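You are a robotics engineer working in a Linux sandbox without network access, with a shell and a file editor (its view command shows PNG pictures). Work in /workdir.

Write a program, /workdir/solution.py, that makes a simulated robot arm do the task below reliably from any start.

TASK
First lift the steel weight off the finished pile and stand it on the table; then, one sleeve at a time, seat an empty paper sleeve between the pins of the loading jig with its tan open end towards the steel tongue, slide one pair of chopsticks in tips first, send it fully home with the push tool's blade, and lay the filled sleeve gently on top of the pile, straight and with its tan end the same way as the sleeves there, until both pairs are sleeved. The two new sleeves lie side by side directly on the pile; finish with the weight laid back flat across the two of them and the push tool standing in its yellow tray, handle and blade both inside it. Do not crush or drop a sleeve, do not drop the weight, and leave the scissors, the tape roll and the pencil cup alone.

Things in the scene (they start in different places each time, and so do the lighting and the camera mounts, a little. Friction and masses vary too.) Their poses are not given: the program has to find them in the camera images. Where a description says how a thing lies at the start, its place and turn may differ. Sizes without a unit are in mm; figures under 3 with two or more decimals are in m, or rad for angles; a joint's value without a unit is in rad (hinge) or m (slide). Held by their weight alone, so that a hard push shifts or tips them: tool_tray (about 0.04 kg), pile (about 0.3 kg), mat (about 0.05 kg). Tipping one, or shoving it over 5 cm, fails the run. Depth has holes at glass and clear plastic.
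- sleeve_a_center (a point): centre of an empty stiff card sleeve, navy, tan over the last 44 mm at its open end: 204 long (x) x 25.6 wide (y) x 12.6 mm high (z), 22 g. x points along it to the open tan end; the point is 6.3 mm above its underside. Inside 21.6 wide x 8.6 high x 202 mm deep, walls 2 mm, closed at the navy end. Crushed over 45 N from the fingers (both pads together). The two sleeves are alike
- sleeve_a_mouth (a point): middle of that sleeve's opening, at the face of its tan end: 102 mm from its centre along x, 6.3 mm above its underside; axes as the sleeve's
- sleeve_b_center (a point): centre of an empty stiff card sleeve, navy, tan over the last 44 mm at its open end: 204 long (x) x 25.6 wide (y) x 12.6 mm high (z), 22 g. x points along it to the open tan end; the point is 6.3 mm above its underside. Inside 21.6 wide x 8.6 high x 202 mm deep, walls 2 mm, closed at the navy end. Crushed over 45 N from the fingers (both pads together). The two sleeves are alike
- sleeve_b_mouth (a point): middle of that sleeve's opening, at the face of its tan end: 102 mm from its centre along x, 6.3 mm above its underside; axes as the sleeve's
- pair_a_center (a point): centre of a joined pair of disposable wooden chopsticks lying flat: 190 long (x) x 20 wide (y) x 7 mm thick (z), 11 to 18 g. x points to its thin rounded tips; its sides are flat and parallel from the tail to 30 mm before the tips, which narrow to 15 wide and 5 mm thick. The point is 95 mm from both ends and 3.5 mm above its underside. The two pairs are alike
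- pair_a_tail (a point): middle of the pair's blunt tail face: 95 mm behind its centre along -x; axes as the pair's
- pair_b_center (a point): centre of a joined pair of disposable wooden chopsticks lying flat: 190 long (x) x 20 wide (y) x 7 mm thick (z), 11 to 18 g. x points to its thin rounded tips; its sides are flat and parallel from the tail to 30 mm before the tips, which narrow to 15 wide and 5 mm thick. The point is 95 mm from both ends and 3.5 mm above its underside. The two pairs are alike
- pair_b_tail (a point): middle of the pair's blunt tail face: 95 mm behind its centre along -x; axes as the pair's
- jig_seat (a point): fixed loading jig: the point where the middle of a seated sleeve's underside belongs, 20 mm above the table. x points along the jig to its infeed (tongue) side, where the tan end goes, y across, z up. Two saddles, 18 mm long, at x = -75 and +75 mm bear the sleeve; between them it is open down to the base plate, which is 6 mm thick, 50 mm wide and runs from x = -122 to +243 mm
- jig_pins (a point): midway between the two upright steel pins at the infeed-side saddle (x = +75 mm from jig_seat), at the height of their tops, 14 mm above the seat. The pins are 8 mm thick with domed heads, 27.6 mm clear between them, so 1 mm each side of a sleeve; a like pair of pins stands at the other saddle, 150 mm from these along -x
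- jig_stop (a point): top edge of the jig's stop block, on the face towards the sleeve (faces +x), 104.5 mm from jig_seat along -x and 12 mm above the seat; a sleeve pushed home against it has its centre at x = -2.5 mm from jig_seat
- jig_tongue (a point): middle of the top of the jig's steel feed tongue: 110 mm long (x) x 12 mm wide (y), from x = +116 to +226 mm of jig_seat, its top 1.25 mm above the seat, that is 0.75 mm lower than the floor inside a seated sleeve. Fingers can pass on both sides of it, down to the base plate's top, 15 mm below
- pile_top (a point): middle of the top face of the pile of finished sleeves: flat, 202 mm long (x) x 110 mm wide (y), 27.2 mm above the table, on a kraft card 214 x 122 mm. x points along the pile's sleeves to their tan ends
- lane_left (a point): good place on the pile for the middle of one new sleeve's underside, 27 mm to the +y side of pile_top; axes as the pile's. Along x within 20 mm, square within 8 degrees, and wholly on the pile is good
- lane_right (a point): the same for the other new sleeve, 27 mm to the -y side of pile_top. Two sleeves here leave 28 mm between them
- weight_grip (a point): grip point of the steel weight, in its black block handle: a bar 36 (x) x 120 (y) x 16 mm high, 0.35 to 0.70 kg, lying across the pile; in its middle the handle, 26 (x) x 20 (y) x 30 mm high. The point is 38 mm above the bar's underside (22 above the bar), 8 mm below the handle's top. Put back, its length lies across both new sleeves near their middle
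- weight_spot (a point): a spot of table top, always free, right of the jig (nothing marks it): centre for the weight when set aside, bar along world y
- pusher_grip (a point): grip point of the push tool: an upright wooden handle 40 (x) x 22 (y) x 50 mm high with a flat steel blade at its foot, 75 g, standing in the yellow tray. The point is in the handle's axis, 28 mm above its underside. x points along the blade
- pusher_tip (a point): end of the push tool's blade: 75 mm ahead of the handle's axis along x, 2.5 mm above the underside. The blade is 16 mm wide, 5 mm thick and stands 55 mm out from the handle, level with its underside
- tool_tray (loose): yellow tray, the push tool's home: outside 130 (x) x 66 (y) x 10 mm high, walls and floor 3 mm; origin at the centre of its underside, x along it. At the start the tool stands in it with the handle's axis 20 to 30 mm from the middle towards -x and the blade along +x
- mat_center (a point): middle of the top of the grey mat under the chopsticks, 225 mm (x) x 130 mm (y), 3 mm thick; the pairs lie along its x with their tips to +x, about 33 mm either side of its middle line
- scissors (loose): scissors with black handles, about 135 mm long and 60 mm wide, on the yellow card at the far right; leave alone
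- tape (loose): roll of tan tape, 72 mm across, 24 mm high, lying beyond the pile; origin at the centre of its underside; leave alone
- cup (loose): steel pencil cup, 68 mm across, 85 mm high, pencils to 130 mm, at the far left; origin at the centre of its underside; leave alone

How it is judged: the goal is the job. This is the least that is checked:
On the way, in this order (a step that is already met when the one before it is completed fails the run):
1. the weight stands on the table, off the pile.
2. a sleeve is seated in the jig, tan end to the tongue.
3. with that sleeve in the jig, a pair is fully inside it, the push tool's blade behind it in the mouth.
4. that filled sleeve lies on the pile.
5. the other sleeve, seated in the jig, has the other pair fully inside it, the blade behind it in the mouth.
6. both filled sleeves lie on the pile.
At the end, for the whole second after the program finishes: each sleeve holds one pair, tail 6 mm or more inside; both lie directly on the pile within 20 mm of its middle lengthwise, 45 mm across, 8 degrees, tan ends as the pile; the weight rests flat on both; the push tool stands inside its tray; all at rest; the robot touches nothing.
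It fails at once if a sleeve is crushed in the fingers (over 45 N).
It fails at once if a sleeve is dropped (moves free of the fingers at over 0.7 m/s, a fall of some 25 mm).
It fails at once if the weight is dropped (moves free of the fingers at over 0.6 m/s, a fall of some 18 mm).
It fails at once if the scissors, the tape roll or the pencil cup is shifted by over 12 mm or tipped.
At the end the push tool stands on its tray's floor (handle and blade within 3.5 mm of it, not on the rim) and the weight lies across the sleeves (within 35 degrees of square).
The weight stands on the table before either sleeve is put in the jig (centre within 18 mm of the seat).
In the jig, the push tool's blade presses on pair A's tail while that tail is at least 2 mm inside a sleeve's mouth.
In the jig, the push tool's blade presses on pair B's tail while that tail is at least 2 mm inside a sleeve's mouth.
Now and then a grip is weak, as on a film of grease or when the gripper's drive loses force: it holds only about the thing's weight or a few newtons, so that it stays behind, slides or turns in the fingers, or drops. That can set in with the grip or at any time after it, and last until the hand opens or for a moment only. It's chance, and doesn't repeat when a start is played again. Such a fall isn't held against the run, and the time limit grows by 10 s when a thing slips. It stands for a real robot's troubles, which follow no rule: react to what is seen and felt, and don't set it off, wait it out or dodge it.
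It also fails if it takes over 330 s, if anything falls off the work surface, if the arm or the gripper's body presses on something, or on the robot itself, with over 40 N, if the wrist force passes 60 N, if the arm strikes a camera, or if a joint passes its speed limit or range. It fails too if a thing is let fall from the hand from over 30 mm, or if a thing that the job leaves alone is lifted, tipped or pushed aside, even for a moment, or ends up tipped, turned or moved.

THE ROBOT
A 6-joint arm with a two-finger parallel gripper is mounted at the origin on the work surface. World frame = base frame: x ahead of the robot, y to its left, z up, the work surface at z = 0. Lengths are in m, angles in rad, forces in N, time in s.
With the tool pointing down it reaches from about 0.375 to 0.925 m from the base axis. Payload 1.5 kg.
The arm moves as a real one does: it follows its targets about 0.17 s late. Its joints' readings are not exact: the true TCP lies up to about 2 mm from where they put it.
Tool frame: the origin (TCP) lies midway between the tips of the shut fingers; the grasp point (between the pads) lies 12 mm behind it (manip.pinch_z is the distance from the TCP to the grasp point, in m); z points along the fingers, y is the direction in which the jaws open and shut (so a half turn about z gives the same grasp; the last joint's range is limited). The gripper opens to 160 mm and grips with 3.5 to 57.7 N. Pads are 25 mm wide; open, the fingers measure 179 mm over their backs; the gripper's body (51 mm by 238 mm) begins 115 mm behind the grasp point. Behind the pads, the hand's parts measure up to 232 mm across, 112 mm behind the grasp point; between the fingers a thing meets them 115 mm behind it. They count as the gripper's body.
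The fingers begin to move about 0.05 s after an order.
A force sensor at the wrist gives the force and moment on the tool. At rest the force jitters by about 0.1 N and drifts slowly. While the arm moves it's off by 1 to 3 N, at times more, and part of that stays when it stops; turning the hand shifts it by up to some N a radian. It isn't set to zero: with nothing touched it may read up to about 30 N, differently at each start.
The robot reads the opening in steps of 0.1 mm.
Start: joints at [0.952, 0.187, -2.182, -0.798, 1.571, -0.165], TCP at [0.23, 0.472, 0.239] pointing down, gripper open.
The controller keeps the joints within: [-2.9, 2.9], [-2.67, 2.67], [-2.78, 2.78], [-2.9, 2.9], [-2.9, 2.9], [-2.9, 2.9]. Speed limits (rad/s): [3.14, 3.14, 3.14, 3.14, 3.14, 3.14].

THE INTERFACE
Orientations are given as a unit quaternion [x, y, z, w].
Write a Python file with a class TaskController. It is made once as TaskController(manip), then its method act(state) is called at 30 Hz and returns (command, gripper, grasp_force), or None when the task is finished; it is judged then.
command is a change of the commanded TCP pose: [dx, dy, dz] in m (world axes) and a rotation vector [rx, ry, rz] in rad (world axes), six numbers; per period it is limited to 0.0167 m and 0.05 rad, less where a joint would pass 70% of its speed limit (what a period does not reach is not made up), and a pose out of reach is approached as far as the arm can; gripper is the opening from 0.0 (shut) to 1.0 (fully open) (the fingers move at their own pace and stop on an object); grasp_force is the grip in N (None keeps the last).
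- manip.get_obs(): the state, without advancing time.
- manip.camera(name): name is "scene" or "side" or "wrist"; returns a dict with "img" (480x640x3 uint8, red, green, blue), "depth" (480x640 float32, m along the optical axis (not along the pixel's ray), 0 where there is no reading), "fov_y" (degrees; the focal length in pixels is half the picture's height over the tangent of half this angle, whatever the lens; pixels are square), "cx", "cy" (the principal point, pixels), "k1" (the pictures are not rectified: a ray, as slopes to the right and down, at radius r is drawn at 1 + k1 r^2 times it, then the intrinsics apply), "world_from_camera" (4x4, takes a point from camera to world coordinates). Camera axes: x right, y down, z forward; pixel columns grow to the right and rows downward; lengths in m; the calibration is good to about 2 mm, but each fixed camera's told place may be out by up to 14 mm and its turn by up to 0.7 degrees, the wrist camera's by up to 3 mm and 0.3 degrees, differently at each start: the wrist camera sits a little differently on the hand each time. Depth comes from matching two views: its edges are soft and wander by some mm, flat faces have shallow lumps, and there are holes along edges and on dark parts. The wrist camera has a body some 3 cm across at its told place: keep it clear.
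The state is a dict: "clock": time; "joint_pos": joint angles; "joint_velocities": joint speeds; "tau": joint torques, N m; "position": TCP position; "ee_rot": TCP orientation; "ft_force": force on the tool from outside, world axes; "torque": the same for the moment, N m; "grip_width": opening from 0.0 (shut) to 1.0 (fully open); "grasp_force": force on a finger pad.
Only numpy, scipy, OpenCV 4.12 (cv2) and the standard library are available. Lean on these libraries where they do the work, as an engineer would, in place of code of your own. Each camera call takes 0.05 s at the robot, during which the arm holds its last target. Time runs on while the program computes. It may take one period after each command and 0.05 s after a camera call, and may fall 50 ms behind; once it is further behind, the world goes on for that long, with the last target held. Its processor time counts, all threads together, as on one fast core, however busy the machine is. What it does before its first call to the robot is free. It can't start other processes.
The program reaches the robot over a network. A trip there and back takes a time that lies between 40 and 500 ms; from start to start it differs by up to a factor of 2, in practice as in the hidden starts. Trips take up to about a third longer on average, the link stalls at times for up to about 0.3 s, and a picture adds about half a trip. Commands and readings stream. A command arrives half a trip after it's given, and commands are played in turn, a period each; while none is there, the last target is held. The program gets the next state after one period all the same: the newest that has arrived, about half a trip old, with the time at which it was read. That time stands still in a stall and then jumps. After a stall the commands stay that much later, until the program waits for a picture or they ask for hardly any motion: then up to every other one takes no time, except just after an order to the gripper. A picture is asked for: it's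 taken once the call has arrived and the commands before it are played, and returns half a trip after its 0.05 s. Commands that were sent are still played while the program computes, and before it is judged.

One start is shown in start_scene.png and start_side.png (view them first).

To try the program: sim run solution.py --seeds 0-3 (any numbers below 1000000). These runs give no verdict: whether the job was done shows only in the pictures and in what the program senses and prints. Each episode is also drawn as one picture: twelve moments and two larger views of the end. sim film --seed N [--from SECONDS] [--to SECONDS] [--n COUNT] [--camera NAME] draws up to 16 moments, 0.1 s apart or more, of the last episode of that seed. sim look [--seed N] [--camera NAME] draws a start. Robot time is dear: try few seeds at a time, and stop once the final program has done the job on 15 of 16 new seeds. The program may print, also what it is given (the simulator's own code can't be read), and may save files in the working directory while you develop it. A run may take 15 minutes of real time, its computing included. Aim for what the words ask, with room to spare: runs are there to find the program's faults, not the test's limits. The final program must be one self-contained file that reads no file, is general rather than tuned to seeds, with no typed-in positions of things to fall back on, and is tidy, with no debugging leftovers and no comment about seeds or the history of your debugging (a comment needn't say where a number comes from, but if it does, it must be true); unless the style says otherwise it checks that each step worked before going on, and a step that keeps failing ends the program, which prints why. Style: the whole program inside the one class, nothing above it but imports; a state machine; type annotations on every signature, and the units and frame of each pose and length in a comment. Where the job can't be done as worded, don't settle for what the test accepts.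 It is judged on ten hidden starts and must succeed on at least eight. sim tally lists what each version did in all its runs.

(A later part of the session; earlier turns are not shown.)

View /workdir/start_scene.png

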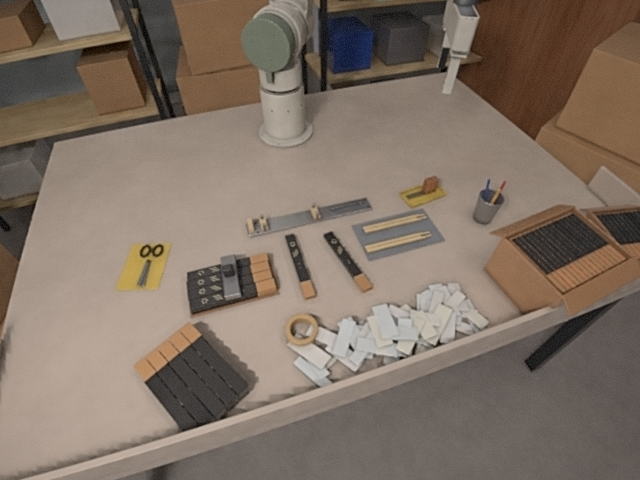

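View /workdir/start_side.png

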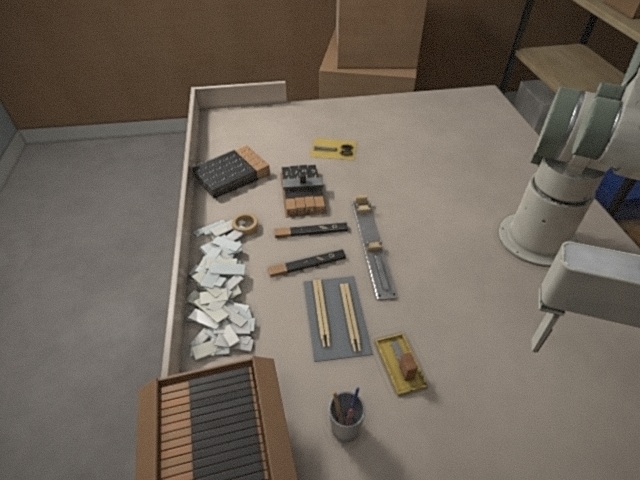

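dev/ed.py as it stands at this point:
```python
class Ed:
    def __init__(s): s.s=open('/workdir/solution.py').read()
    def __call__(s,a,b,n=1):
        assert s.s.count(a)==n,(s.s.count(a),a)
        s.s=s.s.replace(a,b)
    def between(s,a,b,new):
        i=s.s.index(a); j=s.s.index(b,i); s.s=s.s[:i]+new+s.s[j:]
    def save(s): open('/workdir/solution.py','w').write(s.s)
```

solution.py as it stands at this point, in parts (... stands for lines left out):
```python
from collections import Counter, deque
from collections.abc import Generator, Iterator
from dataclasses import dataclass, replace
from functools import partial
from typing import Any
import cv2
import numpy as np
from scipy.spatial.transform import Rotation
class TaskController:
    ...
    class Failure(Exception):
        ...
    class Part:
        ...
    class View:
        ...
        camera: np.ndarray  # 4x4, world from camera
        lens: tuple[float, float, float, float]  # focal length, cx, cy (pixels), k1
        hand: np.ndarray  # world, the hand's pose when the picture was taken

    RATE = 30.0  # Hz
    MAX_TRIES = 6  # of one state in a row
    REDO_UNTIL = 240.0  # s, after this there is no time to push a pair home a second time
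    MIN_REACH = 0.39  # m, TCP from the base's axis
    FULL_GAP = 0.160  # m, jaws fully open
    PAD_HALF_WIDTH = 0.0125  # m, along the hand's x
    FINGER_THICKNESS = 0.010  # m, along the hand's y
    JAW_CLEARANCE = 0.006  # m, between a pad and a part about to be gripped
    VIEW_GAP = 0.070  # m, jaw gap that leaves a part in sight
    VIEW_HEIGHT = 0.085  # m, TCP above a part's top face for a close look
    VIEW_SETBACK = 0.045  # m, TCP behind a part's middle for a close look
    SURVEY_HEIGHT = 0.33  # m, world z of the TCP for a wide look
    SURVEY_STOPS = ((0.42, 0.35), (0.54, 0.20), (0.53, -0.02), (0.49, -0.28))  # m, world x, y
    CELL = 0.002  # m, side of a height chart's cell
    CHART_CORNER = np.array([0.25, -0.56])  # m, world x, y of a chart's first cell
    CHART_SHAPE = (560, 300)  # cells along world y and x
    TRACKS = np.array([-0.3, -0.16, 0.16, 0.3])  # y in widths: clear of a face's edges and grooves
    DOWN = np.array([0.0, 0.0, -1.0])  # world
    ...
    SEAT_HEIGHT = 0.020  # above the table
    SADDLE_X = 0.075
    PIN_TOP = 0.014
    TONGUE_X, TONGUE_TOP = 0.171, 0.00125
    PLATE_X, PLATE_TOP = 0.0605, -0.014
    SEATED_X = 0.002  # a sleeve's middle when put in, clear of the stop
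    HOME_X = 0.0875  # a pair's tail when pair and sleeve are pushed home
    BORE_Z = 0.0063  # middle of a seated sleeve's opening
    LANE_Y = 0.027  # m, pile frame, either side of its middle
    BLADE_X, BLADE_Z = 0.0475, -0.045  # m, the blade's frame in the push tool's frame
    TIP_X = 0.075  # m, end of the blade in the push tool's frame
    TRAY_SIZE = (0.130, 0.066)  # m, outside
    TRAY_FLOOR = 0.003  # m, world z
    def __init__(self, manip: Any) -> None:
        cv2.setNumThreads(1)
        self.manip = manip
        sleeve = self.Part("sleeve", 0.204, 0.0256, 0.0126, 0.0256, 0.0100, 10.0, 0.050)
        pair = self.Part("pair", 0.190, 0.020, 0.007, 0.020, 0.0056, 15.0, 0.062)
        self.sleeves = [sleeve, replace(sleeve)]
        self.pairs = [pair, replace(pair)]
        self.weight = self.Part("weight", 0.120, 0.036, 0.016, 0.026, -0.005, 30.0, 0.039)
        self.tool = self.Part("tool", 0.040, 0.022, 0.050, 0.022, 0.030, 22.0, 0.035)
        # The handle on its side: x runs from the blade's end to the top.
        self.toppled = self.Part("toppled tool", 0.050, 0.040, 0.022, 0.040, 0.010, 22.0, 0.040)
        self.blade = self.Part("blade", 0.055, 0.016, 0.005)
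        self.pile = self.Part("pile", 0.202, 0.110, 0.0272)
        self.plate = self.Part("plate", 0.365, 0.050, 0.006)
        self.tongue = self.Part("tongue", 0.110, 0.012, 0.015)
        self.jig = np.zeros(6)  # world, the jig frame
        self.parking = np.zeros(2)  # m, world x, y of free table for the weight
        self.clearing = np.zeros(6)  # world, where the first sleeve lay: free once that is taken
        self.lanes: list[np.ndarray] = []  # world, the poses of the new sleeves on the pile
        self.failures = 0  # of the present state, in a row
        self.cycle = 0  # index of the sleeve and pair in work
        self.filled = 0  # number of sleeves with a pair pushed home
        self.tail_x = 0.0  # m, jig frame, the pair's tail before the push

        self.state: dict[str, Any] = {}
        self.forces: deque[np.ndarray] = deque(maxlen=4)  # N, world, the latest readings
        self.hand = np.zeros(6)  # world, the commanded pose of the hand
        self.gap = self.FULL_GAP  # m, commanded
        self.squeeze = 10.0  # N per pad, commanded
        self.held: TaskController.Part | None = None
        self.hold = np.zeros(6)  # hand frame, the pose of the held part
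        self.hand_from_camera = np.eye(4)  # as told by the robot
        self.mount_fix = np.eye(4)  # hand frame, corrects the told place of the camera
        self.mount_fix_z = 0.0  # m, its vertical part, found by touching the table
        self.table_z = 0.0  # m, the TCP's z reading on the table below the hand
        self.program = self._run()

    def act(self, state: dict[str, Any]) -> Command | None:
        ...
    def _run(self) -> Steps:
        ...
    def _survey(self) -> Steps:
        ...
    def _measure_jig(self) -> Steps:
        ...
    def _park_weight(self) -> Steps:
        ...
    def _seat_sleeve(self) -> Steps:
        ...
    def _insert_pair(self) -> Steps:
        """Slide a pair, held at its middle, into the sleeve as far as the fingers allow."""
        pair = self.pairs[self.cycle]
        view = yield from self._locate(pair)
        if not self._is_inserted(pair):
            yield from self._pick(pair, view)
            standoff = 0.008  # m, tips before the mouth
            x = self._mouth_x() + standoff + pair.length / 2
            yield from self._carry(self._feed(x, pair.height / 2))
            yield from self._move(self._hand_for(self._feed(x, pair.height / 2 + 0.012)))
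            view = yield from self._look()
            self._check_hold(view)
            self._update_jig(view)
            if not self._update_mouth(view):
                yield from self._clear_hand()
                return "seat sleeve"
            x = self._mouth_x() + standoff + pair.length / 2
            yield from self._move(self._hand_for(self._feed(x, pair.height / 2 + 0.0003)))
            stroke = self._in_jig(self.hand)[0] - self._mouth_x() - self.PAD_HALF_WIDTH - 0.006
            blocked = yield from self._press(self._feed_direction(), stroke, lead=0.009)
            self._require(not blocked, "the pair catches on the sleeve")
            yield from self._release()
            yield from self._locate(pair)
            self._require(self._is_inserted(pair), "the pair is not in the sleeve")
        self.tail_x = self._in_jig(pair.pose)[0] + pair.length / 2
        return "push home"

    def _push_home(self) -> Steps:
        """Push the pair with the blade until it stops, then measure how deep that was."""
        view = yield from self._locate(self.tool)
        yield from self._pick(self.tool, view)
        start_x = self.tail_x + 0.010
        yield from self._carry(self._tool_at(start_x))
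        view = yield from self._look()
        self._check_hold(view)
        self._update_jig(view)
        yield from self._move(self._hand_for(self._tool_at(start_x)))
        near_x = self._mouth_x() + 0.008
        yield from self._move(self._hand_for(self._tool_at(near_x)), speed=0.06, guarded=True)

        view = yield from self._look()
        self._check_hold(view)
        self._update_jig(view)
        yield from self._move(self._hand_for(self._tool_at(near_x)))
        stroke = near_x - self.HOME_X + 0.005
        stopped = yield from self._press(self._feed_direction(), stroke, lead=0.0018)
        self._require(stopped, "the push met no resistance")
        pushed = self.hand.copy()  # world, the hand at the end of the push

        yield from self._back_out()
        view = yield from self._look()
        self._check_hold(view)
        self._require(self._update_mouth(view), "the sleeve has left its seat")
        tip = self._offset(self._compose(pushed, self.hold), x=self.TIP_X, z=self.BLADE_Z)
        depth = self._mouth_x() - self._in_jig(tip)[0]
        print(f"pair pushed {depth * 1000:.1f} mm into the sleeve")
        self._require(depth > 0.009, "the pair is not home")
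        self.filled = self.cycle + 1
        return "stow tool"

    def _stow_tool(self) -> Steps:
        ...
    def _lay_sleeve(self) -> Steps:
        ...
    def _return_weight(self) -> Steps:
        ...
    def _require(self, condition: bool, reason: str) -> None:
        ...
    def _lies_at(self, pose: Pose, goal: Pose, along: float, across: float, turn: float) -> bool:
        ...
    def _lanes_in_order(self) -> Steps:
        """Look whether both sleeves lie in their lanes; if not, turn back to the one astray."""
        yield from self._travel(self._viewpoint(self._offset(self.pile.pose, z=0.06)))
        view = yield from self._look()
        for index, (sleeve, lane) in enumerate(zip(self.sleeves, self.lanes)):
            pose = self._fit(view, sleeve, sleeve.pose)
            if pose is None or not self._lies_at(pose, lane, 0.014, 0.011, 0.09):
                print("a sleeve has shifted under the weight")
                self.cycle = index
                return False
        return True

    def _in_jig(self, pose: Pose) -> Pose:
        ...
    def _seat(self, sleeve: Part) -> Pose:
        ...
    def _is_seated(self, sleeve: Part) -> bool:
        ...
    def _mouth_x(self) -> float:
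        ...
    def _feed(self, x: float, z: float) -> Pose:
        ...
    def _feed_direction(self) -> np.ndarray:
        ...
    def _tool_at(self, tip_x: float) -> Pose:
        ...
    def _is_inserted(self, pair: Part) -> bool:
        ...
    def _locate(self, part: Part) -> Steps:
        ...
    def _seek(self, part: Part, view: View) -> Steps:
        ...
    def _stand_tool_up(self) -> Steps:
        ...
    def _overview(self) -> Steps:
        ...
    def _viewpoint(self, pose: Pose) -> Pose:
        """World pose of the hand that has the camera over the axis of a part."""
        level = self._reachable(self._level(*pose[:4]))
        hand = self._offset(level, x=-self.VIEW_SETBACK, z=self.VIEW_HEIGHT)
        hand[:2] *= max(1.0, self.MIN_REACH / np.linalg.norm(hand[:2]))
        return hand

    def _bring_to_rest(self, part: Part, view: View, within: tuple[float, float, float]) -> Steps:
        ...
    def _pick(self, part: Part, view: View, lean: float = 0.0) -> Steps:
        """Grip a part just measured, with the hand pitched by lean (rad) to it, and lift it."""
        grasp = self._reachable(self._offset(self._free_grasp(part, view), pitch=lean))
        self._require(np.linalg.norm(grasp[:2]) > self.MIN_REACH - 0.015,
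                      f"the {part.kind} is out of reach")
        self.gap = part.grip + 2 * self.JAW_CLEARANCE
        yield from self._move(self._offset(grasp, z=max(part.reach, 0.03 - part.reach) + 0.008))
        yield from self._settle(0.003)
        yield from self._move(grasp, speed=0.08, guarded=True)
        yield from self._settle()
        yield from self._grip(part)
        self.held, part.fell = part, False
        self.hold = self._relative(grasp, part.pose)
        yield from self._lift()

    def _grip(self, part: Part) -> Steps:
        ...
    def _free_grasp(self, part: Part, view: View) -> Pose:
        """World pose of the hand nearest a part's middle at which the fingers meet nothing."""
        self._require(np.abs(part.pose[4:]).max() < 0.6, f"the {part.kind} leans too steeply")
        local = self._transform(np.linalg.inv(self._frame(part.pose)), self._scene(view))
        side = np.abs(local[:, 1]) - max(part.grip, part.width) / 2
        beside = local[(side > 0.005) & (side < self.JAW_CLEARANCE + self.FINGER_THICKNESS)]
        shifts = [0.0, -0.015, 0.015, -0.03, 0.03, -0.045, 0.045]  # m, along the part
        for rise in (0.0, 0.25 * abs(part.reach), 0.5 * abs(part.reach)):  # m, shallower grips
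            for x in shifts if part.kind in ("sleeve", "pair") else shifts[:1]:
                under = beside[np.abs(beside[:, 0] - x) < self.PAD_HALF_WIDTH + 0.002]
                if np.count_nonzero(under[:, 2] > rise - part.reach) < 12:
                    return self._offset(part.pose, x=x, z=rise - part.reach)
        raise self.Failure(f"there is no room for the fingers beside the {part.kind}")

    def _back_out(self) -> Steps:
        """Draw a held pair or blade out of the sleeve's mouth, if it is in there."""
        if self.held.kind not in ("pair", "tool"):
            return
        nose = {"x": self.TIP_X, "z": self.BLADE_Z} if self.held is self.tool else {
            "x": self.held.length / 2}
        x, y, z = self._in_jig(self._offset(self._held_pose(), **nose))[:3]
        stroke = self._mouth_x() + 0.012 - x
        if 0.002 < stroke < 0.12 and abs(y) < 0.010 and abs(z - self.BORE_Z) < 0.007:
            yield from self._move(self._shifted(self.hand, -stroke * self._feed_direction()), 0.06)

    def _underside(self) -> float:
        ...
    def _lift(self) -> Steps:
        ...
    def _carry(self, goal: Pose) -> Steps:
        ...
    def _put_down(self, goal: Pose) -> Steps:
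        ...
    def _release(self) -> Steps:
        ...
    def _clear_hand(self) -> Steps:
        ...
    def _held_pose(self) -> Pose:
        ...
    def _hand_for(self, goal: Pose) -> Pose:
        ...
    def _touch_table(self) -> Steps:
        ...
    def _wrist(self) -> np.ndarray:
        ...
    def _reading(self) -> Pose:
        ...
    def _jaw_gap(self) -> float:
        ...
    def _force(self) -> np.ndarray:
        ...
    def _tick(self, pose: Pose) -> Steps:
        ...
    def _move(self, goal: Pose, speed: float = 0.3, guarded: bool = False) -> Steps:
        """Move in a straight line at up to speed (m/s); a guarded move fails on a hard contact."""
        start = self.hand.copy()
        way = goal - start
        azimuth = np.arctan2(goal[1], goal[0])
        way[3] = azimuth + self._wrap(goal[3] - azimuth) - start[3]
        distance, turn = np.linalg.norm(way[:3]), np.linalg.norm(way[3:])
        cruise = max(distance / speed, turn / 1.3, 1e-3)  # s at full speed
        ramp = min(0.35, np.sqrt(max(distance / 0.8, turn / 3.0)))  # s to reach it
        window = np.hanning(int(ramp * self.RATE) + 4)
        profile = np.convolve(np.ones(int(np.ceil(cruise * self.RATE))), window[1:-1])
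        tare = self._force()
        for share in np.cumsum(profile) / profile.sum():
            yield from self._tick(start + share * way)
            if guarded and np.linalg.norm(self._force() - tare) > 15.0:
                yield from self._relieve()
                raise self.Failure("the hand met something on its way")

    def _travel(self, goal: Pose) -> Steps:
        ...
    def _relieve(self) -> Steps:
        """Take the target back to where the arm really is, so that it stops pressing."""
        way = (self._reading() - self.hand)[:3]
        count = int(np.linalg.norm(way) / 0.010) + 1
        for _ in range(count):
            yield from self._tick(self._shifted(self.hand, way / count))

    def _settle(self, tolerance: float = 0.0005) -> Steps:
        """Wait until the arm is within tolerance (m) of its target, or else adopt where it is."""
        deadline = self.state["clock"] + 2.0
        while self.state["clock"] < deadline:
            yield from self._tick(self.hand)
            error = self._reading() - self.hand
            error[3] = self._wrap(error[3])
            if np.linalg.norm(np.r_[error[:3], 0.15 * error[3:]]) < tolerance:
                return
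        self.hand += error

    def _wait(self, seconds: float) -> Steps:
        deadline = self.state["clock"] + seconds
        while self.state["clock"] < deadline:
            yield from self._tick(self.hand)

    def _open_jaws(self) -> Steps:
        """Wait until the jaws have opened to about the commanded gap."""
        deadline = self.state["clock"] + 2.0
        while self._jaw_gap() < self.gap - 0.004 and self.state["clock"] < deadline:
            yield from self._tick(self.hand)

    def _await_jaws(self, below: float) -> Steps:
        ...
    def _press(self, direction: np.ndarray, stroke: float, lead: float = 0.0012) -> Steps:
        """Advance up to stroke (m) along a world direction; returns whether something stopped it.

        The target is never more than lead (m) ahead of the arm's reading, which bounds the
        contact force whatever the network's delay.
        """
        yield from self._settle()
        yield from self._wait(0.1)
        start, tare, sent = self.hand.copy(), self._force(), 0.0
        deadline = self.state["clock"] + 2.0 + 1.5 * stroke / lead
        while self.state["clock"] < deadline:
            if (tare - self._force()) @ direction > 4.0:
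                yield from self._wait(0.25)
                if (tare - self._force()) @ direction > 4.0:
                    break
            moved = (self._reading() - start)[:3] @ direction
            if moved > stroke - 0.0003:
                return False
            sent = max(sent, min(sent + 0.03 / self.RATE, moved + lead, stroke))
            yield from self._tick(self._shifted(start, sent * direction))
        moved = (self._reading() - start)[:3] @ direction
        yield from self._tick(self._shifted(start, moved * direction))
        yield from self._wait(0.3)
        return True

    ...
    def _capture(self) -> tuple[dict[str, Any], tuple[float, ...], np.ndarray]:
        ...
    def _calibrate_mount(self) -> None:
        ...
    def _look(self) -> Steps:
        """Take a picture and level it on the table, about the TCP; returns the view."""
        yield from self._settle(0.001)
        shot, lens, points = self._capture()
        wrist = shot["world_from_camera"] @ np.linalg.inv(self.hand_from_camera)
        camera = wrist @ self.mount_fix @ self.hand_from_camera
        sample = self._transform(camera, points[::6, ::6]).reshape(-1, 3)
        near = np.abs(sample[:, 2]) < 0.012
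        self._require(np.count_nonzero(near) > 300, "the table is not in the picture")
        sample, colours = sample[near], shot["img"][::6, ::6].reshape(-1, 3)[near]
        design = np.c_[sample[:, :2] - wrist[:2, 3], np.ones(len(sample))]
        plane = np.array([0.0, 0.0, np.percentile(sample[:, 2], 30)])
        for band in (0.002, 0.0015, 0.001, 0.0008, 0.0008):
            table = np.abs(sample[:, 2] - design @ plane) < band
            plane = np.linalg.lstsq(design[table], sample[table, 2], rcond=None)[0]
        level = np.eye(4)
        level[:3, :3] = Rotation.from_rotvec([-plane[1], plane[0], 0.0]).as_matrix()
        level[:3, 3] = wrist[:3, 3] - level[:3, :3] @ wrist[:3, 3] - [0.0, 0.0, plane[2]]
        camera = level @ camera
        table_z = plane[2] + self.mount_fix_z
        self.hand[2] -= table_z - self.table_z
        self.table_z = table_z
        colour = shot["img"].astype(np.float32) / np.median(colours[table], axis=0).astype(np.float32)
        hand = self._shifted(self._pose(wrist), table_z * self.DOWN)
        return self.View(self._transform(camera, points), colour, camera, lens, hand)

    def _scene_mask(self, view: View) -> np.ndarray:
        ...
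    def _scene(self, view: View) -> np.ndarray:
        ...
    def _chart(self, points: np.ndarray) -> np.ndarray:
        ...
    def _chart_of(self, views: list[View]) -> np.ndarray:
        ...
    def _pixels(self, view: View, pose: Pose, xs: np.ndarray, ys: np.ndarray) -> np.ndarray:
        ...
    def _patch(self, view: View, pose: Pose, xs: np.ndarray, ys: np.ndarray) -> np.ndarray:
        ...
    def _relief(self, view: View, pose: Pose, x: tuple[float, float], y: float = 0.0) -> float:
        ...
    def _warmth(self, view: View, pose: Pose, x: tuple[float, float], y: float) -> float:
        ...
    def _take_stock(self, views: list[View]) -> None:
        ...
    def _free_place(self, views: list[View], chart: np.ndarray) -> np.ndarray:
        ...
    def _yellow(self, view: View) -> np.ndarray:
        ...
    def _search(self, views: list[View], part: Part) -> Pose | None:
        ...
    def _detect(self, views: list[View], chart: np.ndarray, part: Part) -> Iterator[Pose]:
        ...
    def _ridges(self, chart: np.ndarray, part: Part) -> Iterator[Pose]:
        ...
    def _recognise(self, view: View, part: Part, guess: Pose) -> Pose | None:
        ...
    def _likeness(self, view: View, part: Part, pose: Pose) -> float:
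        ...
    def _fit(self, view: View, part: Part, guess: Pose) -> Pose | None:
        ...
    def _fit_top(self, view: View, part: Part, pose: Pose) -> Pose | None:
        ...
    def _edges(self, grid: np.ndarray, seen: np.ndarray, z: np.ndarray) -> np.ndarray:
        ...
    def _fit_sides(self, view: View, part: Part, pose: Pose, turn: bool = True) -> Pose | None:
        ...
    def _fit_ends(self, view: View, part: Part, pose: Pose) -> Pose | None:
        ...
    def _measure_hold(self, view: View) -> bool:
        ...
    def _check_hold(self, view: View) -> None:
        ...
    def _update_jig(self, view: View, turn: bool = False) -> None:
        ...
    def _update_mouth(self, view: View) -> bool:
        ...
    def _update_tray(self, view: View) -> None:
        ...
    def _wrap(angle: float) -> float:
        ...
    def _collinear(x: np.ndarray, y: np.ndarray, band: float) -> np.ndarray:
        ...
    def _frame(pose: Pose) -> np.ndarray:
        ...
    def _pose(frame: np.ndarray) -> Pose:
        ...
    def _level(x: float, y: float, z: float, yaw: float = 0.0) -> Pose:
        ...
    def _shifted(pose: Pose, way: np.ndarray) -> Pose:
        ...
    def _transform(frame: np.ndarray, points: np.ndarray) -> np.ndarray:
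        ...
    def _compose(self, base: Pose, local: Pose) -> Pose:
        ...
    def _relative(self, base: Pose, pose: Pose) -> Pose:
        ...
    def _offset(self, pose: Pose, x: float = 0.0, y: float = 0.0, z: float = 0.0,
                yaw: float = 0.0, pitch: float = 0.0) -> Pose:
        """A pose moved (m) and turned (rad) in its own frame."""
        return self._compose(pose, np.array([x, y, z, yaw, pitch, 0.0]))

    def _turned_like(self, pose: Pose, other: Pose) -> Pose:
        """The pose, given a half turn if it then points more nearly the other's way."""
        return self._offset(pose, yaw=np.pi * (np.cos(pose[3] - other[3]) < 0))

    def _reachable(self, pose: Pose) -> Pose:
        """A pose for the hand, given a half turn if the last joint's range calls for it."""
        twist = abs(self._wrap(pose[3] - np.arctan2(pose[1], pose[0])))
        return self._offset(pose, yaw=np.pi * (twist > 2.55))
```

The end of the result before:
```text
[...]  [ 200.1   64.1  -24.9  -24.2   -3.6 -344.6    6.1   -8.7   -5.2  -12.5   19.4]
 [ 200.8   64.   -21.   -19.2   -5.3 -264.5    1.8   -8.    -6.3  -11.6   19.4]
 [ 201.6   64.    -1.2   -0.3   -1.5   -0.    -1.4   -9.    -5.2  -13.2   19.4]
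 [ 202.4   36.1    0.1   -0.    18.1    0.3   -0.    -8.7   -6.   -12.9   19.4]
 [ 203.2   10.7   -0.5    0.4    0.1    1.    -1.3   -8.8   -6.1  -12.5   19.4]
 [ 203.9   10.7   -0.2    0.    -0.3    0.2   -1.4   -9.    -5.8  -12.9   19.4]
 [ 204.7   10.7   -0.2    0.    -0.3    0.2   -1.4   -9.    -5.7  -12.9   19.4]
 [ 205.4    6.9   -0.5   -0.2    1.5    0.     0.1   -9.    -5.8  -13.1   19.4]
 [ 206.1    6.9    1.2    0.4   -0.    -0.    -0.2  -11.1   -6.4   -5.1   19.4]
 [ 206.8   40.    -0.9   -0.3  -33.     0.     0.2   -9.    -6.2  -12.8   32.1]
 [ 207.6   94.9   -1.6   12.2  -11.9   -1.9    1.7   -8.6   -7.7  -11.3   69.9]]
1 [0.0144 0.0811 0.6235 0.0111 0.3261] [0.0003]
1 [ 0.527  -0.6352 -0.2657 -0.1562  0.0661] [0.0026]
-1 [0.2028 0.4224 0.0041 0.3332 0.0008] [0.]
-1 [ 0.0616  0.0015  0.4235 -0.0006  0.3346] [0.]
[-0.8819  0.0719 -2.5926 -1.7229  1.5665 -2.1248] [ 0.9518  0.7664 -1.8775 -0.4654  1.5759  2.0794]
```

```bash
cd /workdir/dev; python3 - <<'E'
from ed import Ed
e=Ed()
e('''    MIN_REACH = 0.39  # m, TCP from the base's axis
''','''    MIN_REACH = 0.385  # m, from the base's axis, of the TCP and of the wrist
    WRIST_HEIGHT = 0.28  # m, along the hand's z
''')
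e('''        self.hand = np.zeros(6)  #''','''        self.free_force = np.zeros(3)  # N, world, the reading at the last picture
        self.hand = np.zeros(6)  #''')
e('''        shot, lens, points = self._capture()
''','''        self.free_force = self._force()
        shot, lens, points = self._capture()
''')
e('''        start = self.hand.copy()
        way = goal - start
        azimuth = np.arctan2(goal[1], goal[0])
        way[3] = azimuth + self._wrap(goal[3] - azimuth) - start[3]
        distance, turn = np.linalg.norm(way[:3]), np.linalg.norm(way[3:])
        cruise = max(distance / speed, turn / 1.3, 1e-3)  # s at full speed
''','''        start = self.hand.copy()
        way = self._within_reach(goal) - start
        azimuth = np.arctan2(goal[1], goal[0])
        way[3] = azimuth + self._wrap(goal[3] - azimuth) - start[3]
        distance, turn = np.linalg.norm(way[:3]), np.linalg.norm(way[3:])
        # The joints turn fastest near the base, and where base and hand turn against each other.
        radius = min(np.linalg.norm(start[:2]), np.linalg.norm(goal[:2]))
        speed = min(speed, 1.2 * (radius - 0.21))
        twist = abs(way[3] - azimuth + np.arctan2(start[1], start[0]))
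        cruise = max(distance / speed, turn / 1.3, twist / 1.5, 1e-3)  # s at full speed
''')
e.between('''    def _settle(''','''    def _wait(''','''    def _settle(self, tolerance: float = 0.0005) -> Steps:
        """Wait until the arm is within tolerance (m) of its target; fails if it stays far off."""
        deadline = self.state["clock"] + 2.0
        while self.state["clock"] < deadline:
            yield from self._tick(self.hand)
            error = self._reading() - self.hand
            error[3] = self._wrap(error[3])
            miss = np.linalg.norm(np.r_[error[:3], 0.15 * error[3:]])
            if miss < tolerance:
                return
        if np.linalg.norm(self._force() - self.free_force) > 10.0:
            yield from self._relieve()
        else:  # nothing holds the arm back, so its target is where it stands
            self.hand += error
        self._require(miss < 0.004, "the arm did not reach its target")

''')
e('''        deadline = self.state["clock"] + 2.0 + 1.5 * stroke / lead
        while self.state["clock"] < deadline:
''','''        furthest, deadline = -np.inf, np.inf
        while self.state["clock"] < deadline:
''')
e('''                return False
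            sent =''','''                return False
            if moved > furthest + 0.0003:
                furthest, deadline = moved, self.state["clock"] + 2.0
            sent =''')
e('''            self._require(not blocked, "the pair catches on the sleeve")
''','''            pair.pose = self._held_pose()
            self._require(not blocked or self._is_inserted(pair), "the pair catches on the sleeve")
''')
e('''        stopped = yield from self._press(self._feed_direction(), stroke, lead=0.0018)
        self._require(stopped, "the push met no resistance")
''','''        yield from self._press(self._feed_direction(), stroke, lead=0.0018)
''')
e('''self._require(depth > 0.009, "the pair is not home")''','''self._require(0.0095 < depth < 0.0155, "the blade did not stop where the pair is home")''')
e('''        grasp = self._reachable(self._offset(self._free_grasp(part, view), pitch=lean))
        self._require(np.linalg.norm(grasp[:2]) > self.MIN_REACH - 0.015,
                      f"the {part.kind} is out of reach")
        self.gap = part.grip + 2 * self.JAW_CLEARANCE
''','''        grasp = self._within_range(self._offset(self._free_grasp(part, view), pitch=lean))
        hold = self._relative(grasp, part.pose)
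        self.gap = part.grip + 2 * self.JAW_CLEARANCE + 0.04 * abs(np.sin(hold[5]))
''')
e('''        self.held, part.fell = part, False
        self.hold = self._relative(grasp, part.pose)
''','''        hold[[1, 3, 5]] = 0.0, np.pi * (abs(hold[3]) > np.pi / 2), 0.0  # the jaws square it up
        self.held, self.hold, part.fell = part, hold, False
''')
e.between('''        self._require(np.abs(part.pose[4:])''','''    def _back_out(''','''        self._require(np.abs(part.pose[4:]).max() < 0.7, f"the {part.kind} leans too steeply")
        points = self._scene(view)
        points = points[np.linalg.norm(points - part.pose[:3], axis=1) < 0.09]
        half = max(part.grip, part.width) / 2
        shifts = [0.0, -0.015, 0.015, -0.03, 0.03, -0.045, 0.045]  # m, along the part
        for rise in np.array([0.0, 0.25, 0.5]) * abs(part.reach):  # m, for a shallower grip
            for shift in shifts if part.kind in ("sleeve", "pair") else shifts[:1]:
                grasp = self._offset(part.pose, x=shift, z=rise - part.reach)
                self._require(np.linalg.norm(grasp[:2]) > self.MIN_REACH,
                              f"the {part.kind} is out of reach")
                grasp[5] = np.clip(grasp[5], -0.25, 0.25)  # keeps the wide body off the table
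                grasp = self._within_reach(grasp)
                x, y, z = self._transform(np.linalg.inv(self._frame(grasp)), points).T
                beside = np.abs(y) - half - self.JAW_CLEARANCE
                under = (beside > -0.001) & (beside < self.FINGER_THICKNESS)
                if np.count_nonzero(under & (np.abs(x) < self.PAD_HALF_WIDTH + 0.002) & (z > 0)) < 12:
                    return grasp
        raise self.Failure(f"there is no room for the fingers beside the {part.kind}")

''')
e("self._reachable(self._level","self._within_range(self._level")
e('''        hand = self._offset(level, x=-self.VIEW_SETBACK, z=self.VIEW_HEIGHT)
        hand[:2] *= max(1.0, self.MIN_REACH / np.linalg.norm(hand[:2]))
        return hand
''','''        return self._offset(level, x=-self.VIEW_SETBACK, z=self.VIEW_HEIGHT)
''')
e('''    def _reachable(self''','''    def _within_reach(self, pose: Pose) -> Pose:
        """A pose for the hand, moved out and stood up as far as the folded elbow calls for."""
        pose = np.r_[pose[:2] * max(1.0, self.MIN_REACH / np.linalg.norm(pose[:2])), pose[2:]]
        while np.linalg.norm(self._offset(pose, z=self.WRIST_HEIGHT)[:2]) < self.MIN_REACH - 0.002:
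            pose[4:] *= 0.9
        return pose

    def _within_range(self''')
e.save()
s=open('mk.py').read()
s=s.replace("s.gap])","s.gap,st['joint_velocities']])")
open('mk.py','w').write(s)
E
cd ..; python3 dev/mk.py g '' "dict(weight=[0.9],sleeve=[2.3,None,1.2,None,None,1.3],pair=[3.0,None,6.3],tool=[0.95,None,None,4.0])"; time sim run dev/wrapped.py --seeds 10-11 > dev/out_g.txt; grep -v 'press\|jig d\|hold.*True' dev/out_g.txt
```

```text
seed 10: ran (230.14 s, 1.13 s of it while the program computed)
  peaks (forces smoothed over 0.04 s; joint_speed as a share of its limit): {'wrist_N': 20.11, 'joint_speed': 0.64}
  printed:
    DIR /workdir/dev/data/g_19551
       8.2 #4 mount [ 2.6 -1.8  0.  -0.2  0.   0. ] jig [ 421.4  -98.2   20.  1517.7    0.     0. ] park [ 392. -296.]
       15.1 #5 z fix 0.4
    15.1 s: next is 'park weight'
       17.1 #6 locate weight [ 535.  -259.6   43.2   52.2    1.2   -0. ] d [-0.5  0.1 -0.  -0.5  1.2 -0. ]
       20.3 #6 INJECT drop
    20.8 s: 'park weight' failed: the weight slipped out of the fingers
       22.8 #7 locate weight [ 421.4 -283.    16.9   61.2  -16.8   -0. ] d [ 21.   11.4 -19.1  11.1 -16.8  -0. ]
       30.7 #9 locate weight [ 391.8 -296.6   16.    71.1    1.2    0. ] d [-0.3 -0.5  0.1 10.   1.2  0. ]
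    30.7 s: next is 'measure jig'
    32.8 s: next is 'seat sleeve'
       35.0 #11 locate sleeve [642.6 -36.8  12.5 151.4   0.1  -0. ] d [-0.2  0.3  0.1 -1.2  0.1 -0. ]
       39.5 #11 INJECT drop
       40.0 #12 hold sleeve False d [0. 0. 0. 0. 0. 0.] lat 
    40.0 s: 'seat sleeve' failed: the sleeve is askew in the fingers
    40.1 s: 'seat sleeve' failed: the sleeve slipped out of the fingers
       41.9 #13 locate sleeve [ 417.3  -93.8   36.6 1519.    -0.  -475.3] d [   1.2    3.9    4.    -0.3   -0.  -475.3]
    44.6 s: 'seat sleeve' failed: the arm did not reach its target
       47.1 #14 locate sleeve [ 417.3  -93.6   36.6 1521.1    0.9 -482.6] d [ 0.1 -0.  -0.   2.3 -0.2 -7.3]
       54.4 #15 hold sleeve False d [0. 0. 0. 0. 0. 0.] lat 
    54.4 s: 'seat sleeve' failed: the sleeve is askew in the fingers
       56.9 #16 hold sleeve False d [0. 0. 0. 0. 0. 0.] lat 
       65.3 #17 locate sleeve [643.9 -37.5  12.5 150.4   0.4   0. ] d [ 1.1 -0.6 -4.6 -2.2  0.4  0. ]
       68.8 #17 INJECT drop
    69.3 s: 'seat sleeve' failed: the sleeve slipped out of the fingers
       73.0 #19 locate sleeve [577.5 -51.9  12.5 533.9   0.1   0. ] d [  46.5  -31.7  -20.1 -360.3    0.1    0. ]
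       81.5 #21 locate sleeve [ 420.4  -95.    32.5 1520.5    0.1    0. ] d [ 0.1  0.4 -0.6  1.5  0.1  0. ]
    81.5 s: next is 'insert pair'
       83.9 #22 locate pair [ 529.4  272.4    9.8 1611.9    1.4    0. ] d [ 1.   0.6  0.3 -0.2  1.4  0. ]
       89.2 #22 INJECT drop
    89.7 s: 'insert pair' failed: the pair slipped out of the fingers
       92.9 #24 locate pair [  453.3   142.8    12.8 -1128.6   -59.4    -0. ] d [-18.6  17.2 -14.2 272.7 -59.4  -0. ]
       104.9 #26 locate pair [  427.2     7.9    28.7 -1620.9    -6.4    -0. ] d [ 1.9  0.1 -1.4  1.7 -6.4 -0. ]
    104.9 s: next is 'push home'
       107.1 #27 locate tool [  401.    337.     52.9 -1731.6    -2.2     0. ] d [ 1.2  0.2  0.4  4.  -2.2  0. ]
    109.5 s: weak grip on the tool, gripping again
       111.2 #27 INJECT drop
    111.7 s: 'push home' failed: the tool slipped out of the fingers
       115.2 #29 locate tool [  409.6   295.5    54.8 -1697.   -113.3    -1.2] d [ -57.   -20.5  -15.2  -37.4 -113.3   -1.2]
    pair pushed 12.8 mm into the sleeve
    127.4 s: next is 'stow tool'
       134.8 #34 locate tool [  403.3   337.     52.9 -1786.4    -8.2     0.1] d [-0.2  0.3  0.1  0.  -8.2  0.1]
    134.8 s: next is 'lay sleeve'
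       138.7 #35 locate sleeve [ 420.5  -99.8   32.5 1520.1    0.5    0. ] d [ 0.6  0.9 -0.1  1.1  0.5  0. ]
       147.8 #37 locate sleeve [ 566.9 -252.7   39.7 1655.1   -0.1   -0. ] d [-0.4 -0.2  0.  -0.3 -0.1 -0. ]
    147.8 s: next is 'seat sleeve'
       150.2 #38 locate sleeve [608.2  30.1  12.6 142.3   1.7   0. ] d [ 0.7 -0.2  0.1 -1.8  1.7  0. ]
       153.8 #38 INJECT drop
    154.3 s: 'seat sleeve' failed: the sleeve slipped out of the fingers
       157.8 #40 locate sleeve [534.  -14.6  12.6 695.    0.5   0. ] d [  54.2  -20.7  -20.  -339.1    0.5    0. ]
       166.0 #42 locate sleeve [ 420.5  -95.1   32.5 1516.5    0.7   -0. ] d [ 0.1  0.4 -0.6 -2.5  0.7 -0. ]
    166.0 s: next is 'insert pair'
       168.5 #43 locate pair [ 594.7  263.6    9.9 1545.9    0.5    0. ] d [-0.6  0.7  0.4 -6.   0.5  0. ]
       177.2 #44 INJECT drop
       180.8 #45 locate pair [  428.8    34.2    28.8 -1620.9    -6.9     0. ] d [-9.5  0.3 -1.3  1.7 -6.9  0. ]
    180.8 s: next is 'push home'
       183.0 #46 locate tool [  403.1   336.9    52.9 -1774.8    -7.7     0. ] d [ 0.1 -0.2  0.  11.5  0.5  0. ]
    pair pushed 12.5 mm into the sleeve
    195.8 s: next is 'stow tool'
       202.8 #51 locate tool [  405.1   336.9    52.9 -1801.9    -6.3    -0. ] d [-0.5  0.9 -0.  -9.8 -6.3 -0. ]
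    202.8 s: next is 'lay sleeve'
       206.8 #52 locate sleeve [ 420.3 -100.1   32.6 1518.2    0.6   -0. ] d [ 0.5  1.1 -0.  -0.7  0.6 -0. ]
       215.7 #54 locate sleeve [ 513.3 -257.4   39.7 1654.7    0.1   -0. ] d [-0.5 -0.4  0.  -0.7  0.1 -0. ]
    215.7 s: next is 'return weight'
       217.9 #55 locate weight [ 392.3 -296.5   16.    72.3    1.8    0. ] d [ 0.5  0.1 -0.   1.2  0.6 -0. ]
       226.6 #57 locate weight [ 540.3 -254.8   55.8   83.8    2.    -0. ] d [ 0.5 -0.2  0.1 -0.8  2.  -0. ]
    228.7 s: next is 'done'
seed 11: ran (70.78 s, 1.21 s of it while the program computed)
  peaks (forces smoothed over 0.04 s; joint_speed as a share of its limit): {'wrist_N': 21.09, 'joint_speed': 0.65}
  printed:
    DIR /workdir/dev/data/g_39102
    8.1 s: 'survey' failed: a tongue was not found
       19.8 #9 mount [3.6 1.  0.  0.5 0.  0. ] jig [ 430.3  -70.4   20.  1498.     0.     0. ] park [ 404. -268.]
       26.4 #10 z fix 1.1
    26.4 s: next is 'park weight'
       28.3 #11 locate weight [ 548.5 -210.1   43.3  -81.7    0.5   -0. ] d [-0.1 -0.5  0.  13.8  0.5 -0. ]
       31.5 #11 INJECT drop
    32.0 s: 'park weight' failed: the weight slipped out of the fingers
       34.7 #13 locate weight [ 418.7 -251.8   16.1  -84.6    0.6   -0. ] d [  5.9  15.2 -19.9  -0.4   0.6  -0. ]
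       42.6 #15 locate weight [ 404.7 -268.6   16.1  -85.9    1.8    0. ] d [ 0.8 -0.5 -0.  -1.3  1.8  0. ]
    42.6 s: next is 'measure jig'
    44.7 s: next is 'seat sleeve'
       46.8 #17 locate sleeve [621.4 -72.7  12.6 101.9  -0.4   0. ] d [-0.3  0.3  0.1  2.4 -0.4  0. ]
       51.3 #17 INJECT drop
       51.6 #18 hold sleeve False d [0. 0. 0. 0. 0. 0.] lat 
    51.6 s: 'seat sleeve' failed: the sleeve is askew in the fingers
    51.8 s: 'seat sleeve' failed: the sleeve slipped out of the fingers
       53.5 #19 locate sleeve [ 428.5  -68.1   37.4 1498.7   -1.3 -578. ] d [  -1.1    2.     4.8    0.2   -1.3 -578. ]
    56.3 s: 'seat sleeve' failed: the arm did not reach its target
    59.4 s: 'seat sleeve' failed: the arm did not reach its target
       60.7 #20 locate sleeve [ 428.3  -68.5   37.3 1499.5    0.9 -572.8] d [-0.5  0.2  0.1  1.8  1.4  5.2]
    63.5 s: 'seat sleeve' failed: the arm did not reach its target
       66.7 #21 locate sleeve [ 428.2  -68.3   37.2 1497.5    0.4 -555. ] d [ 0.3  0.1 -0.1 -1.9  0.7 17.8]
    69.4 s: 'seat sleeve' failed: the arm did not reach its target
    giving up: 'seat sleeve' keeps failing
seed 10 drawn, picture: /workdir/pics/film_24_10.png
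seed 11 drawn, picture: /workdir/pics/film_24_11.png
2 run

real	3m16.377s
user	0m0.031s
sys	0m0.000s
```

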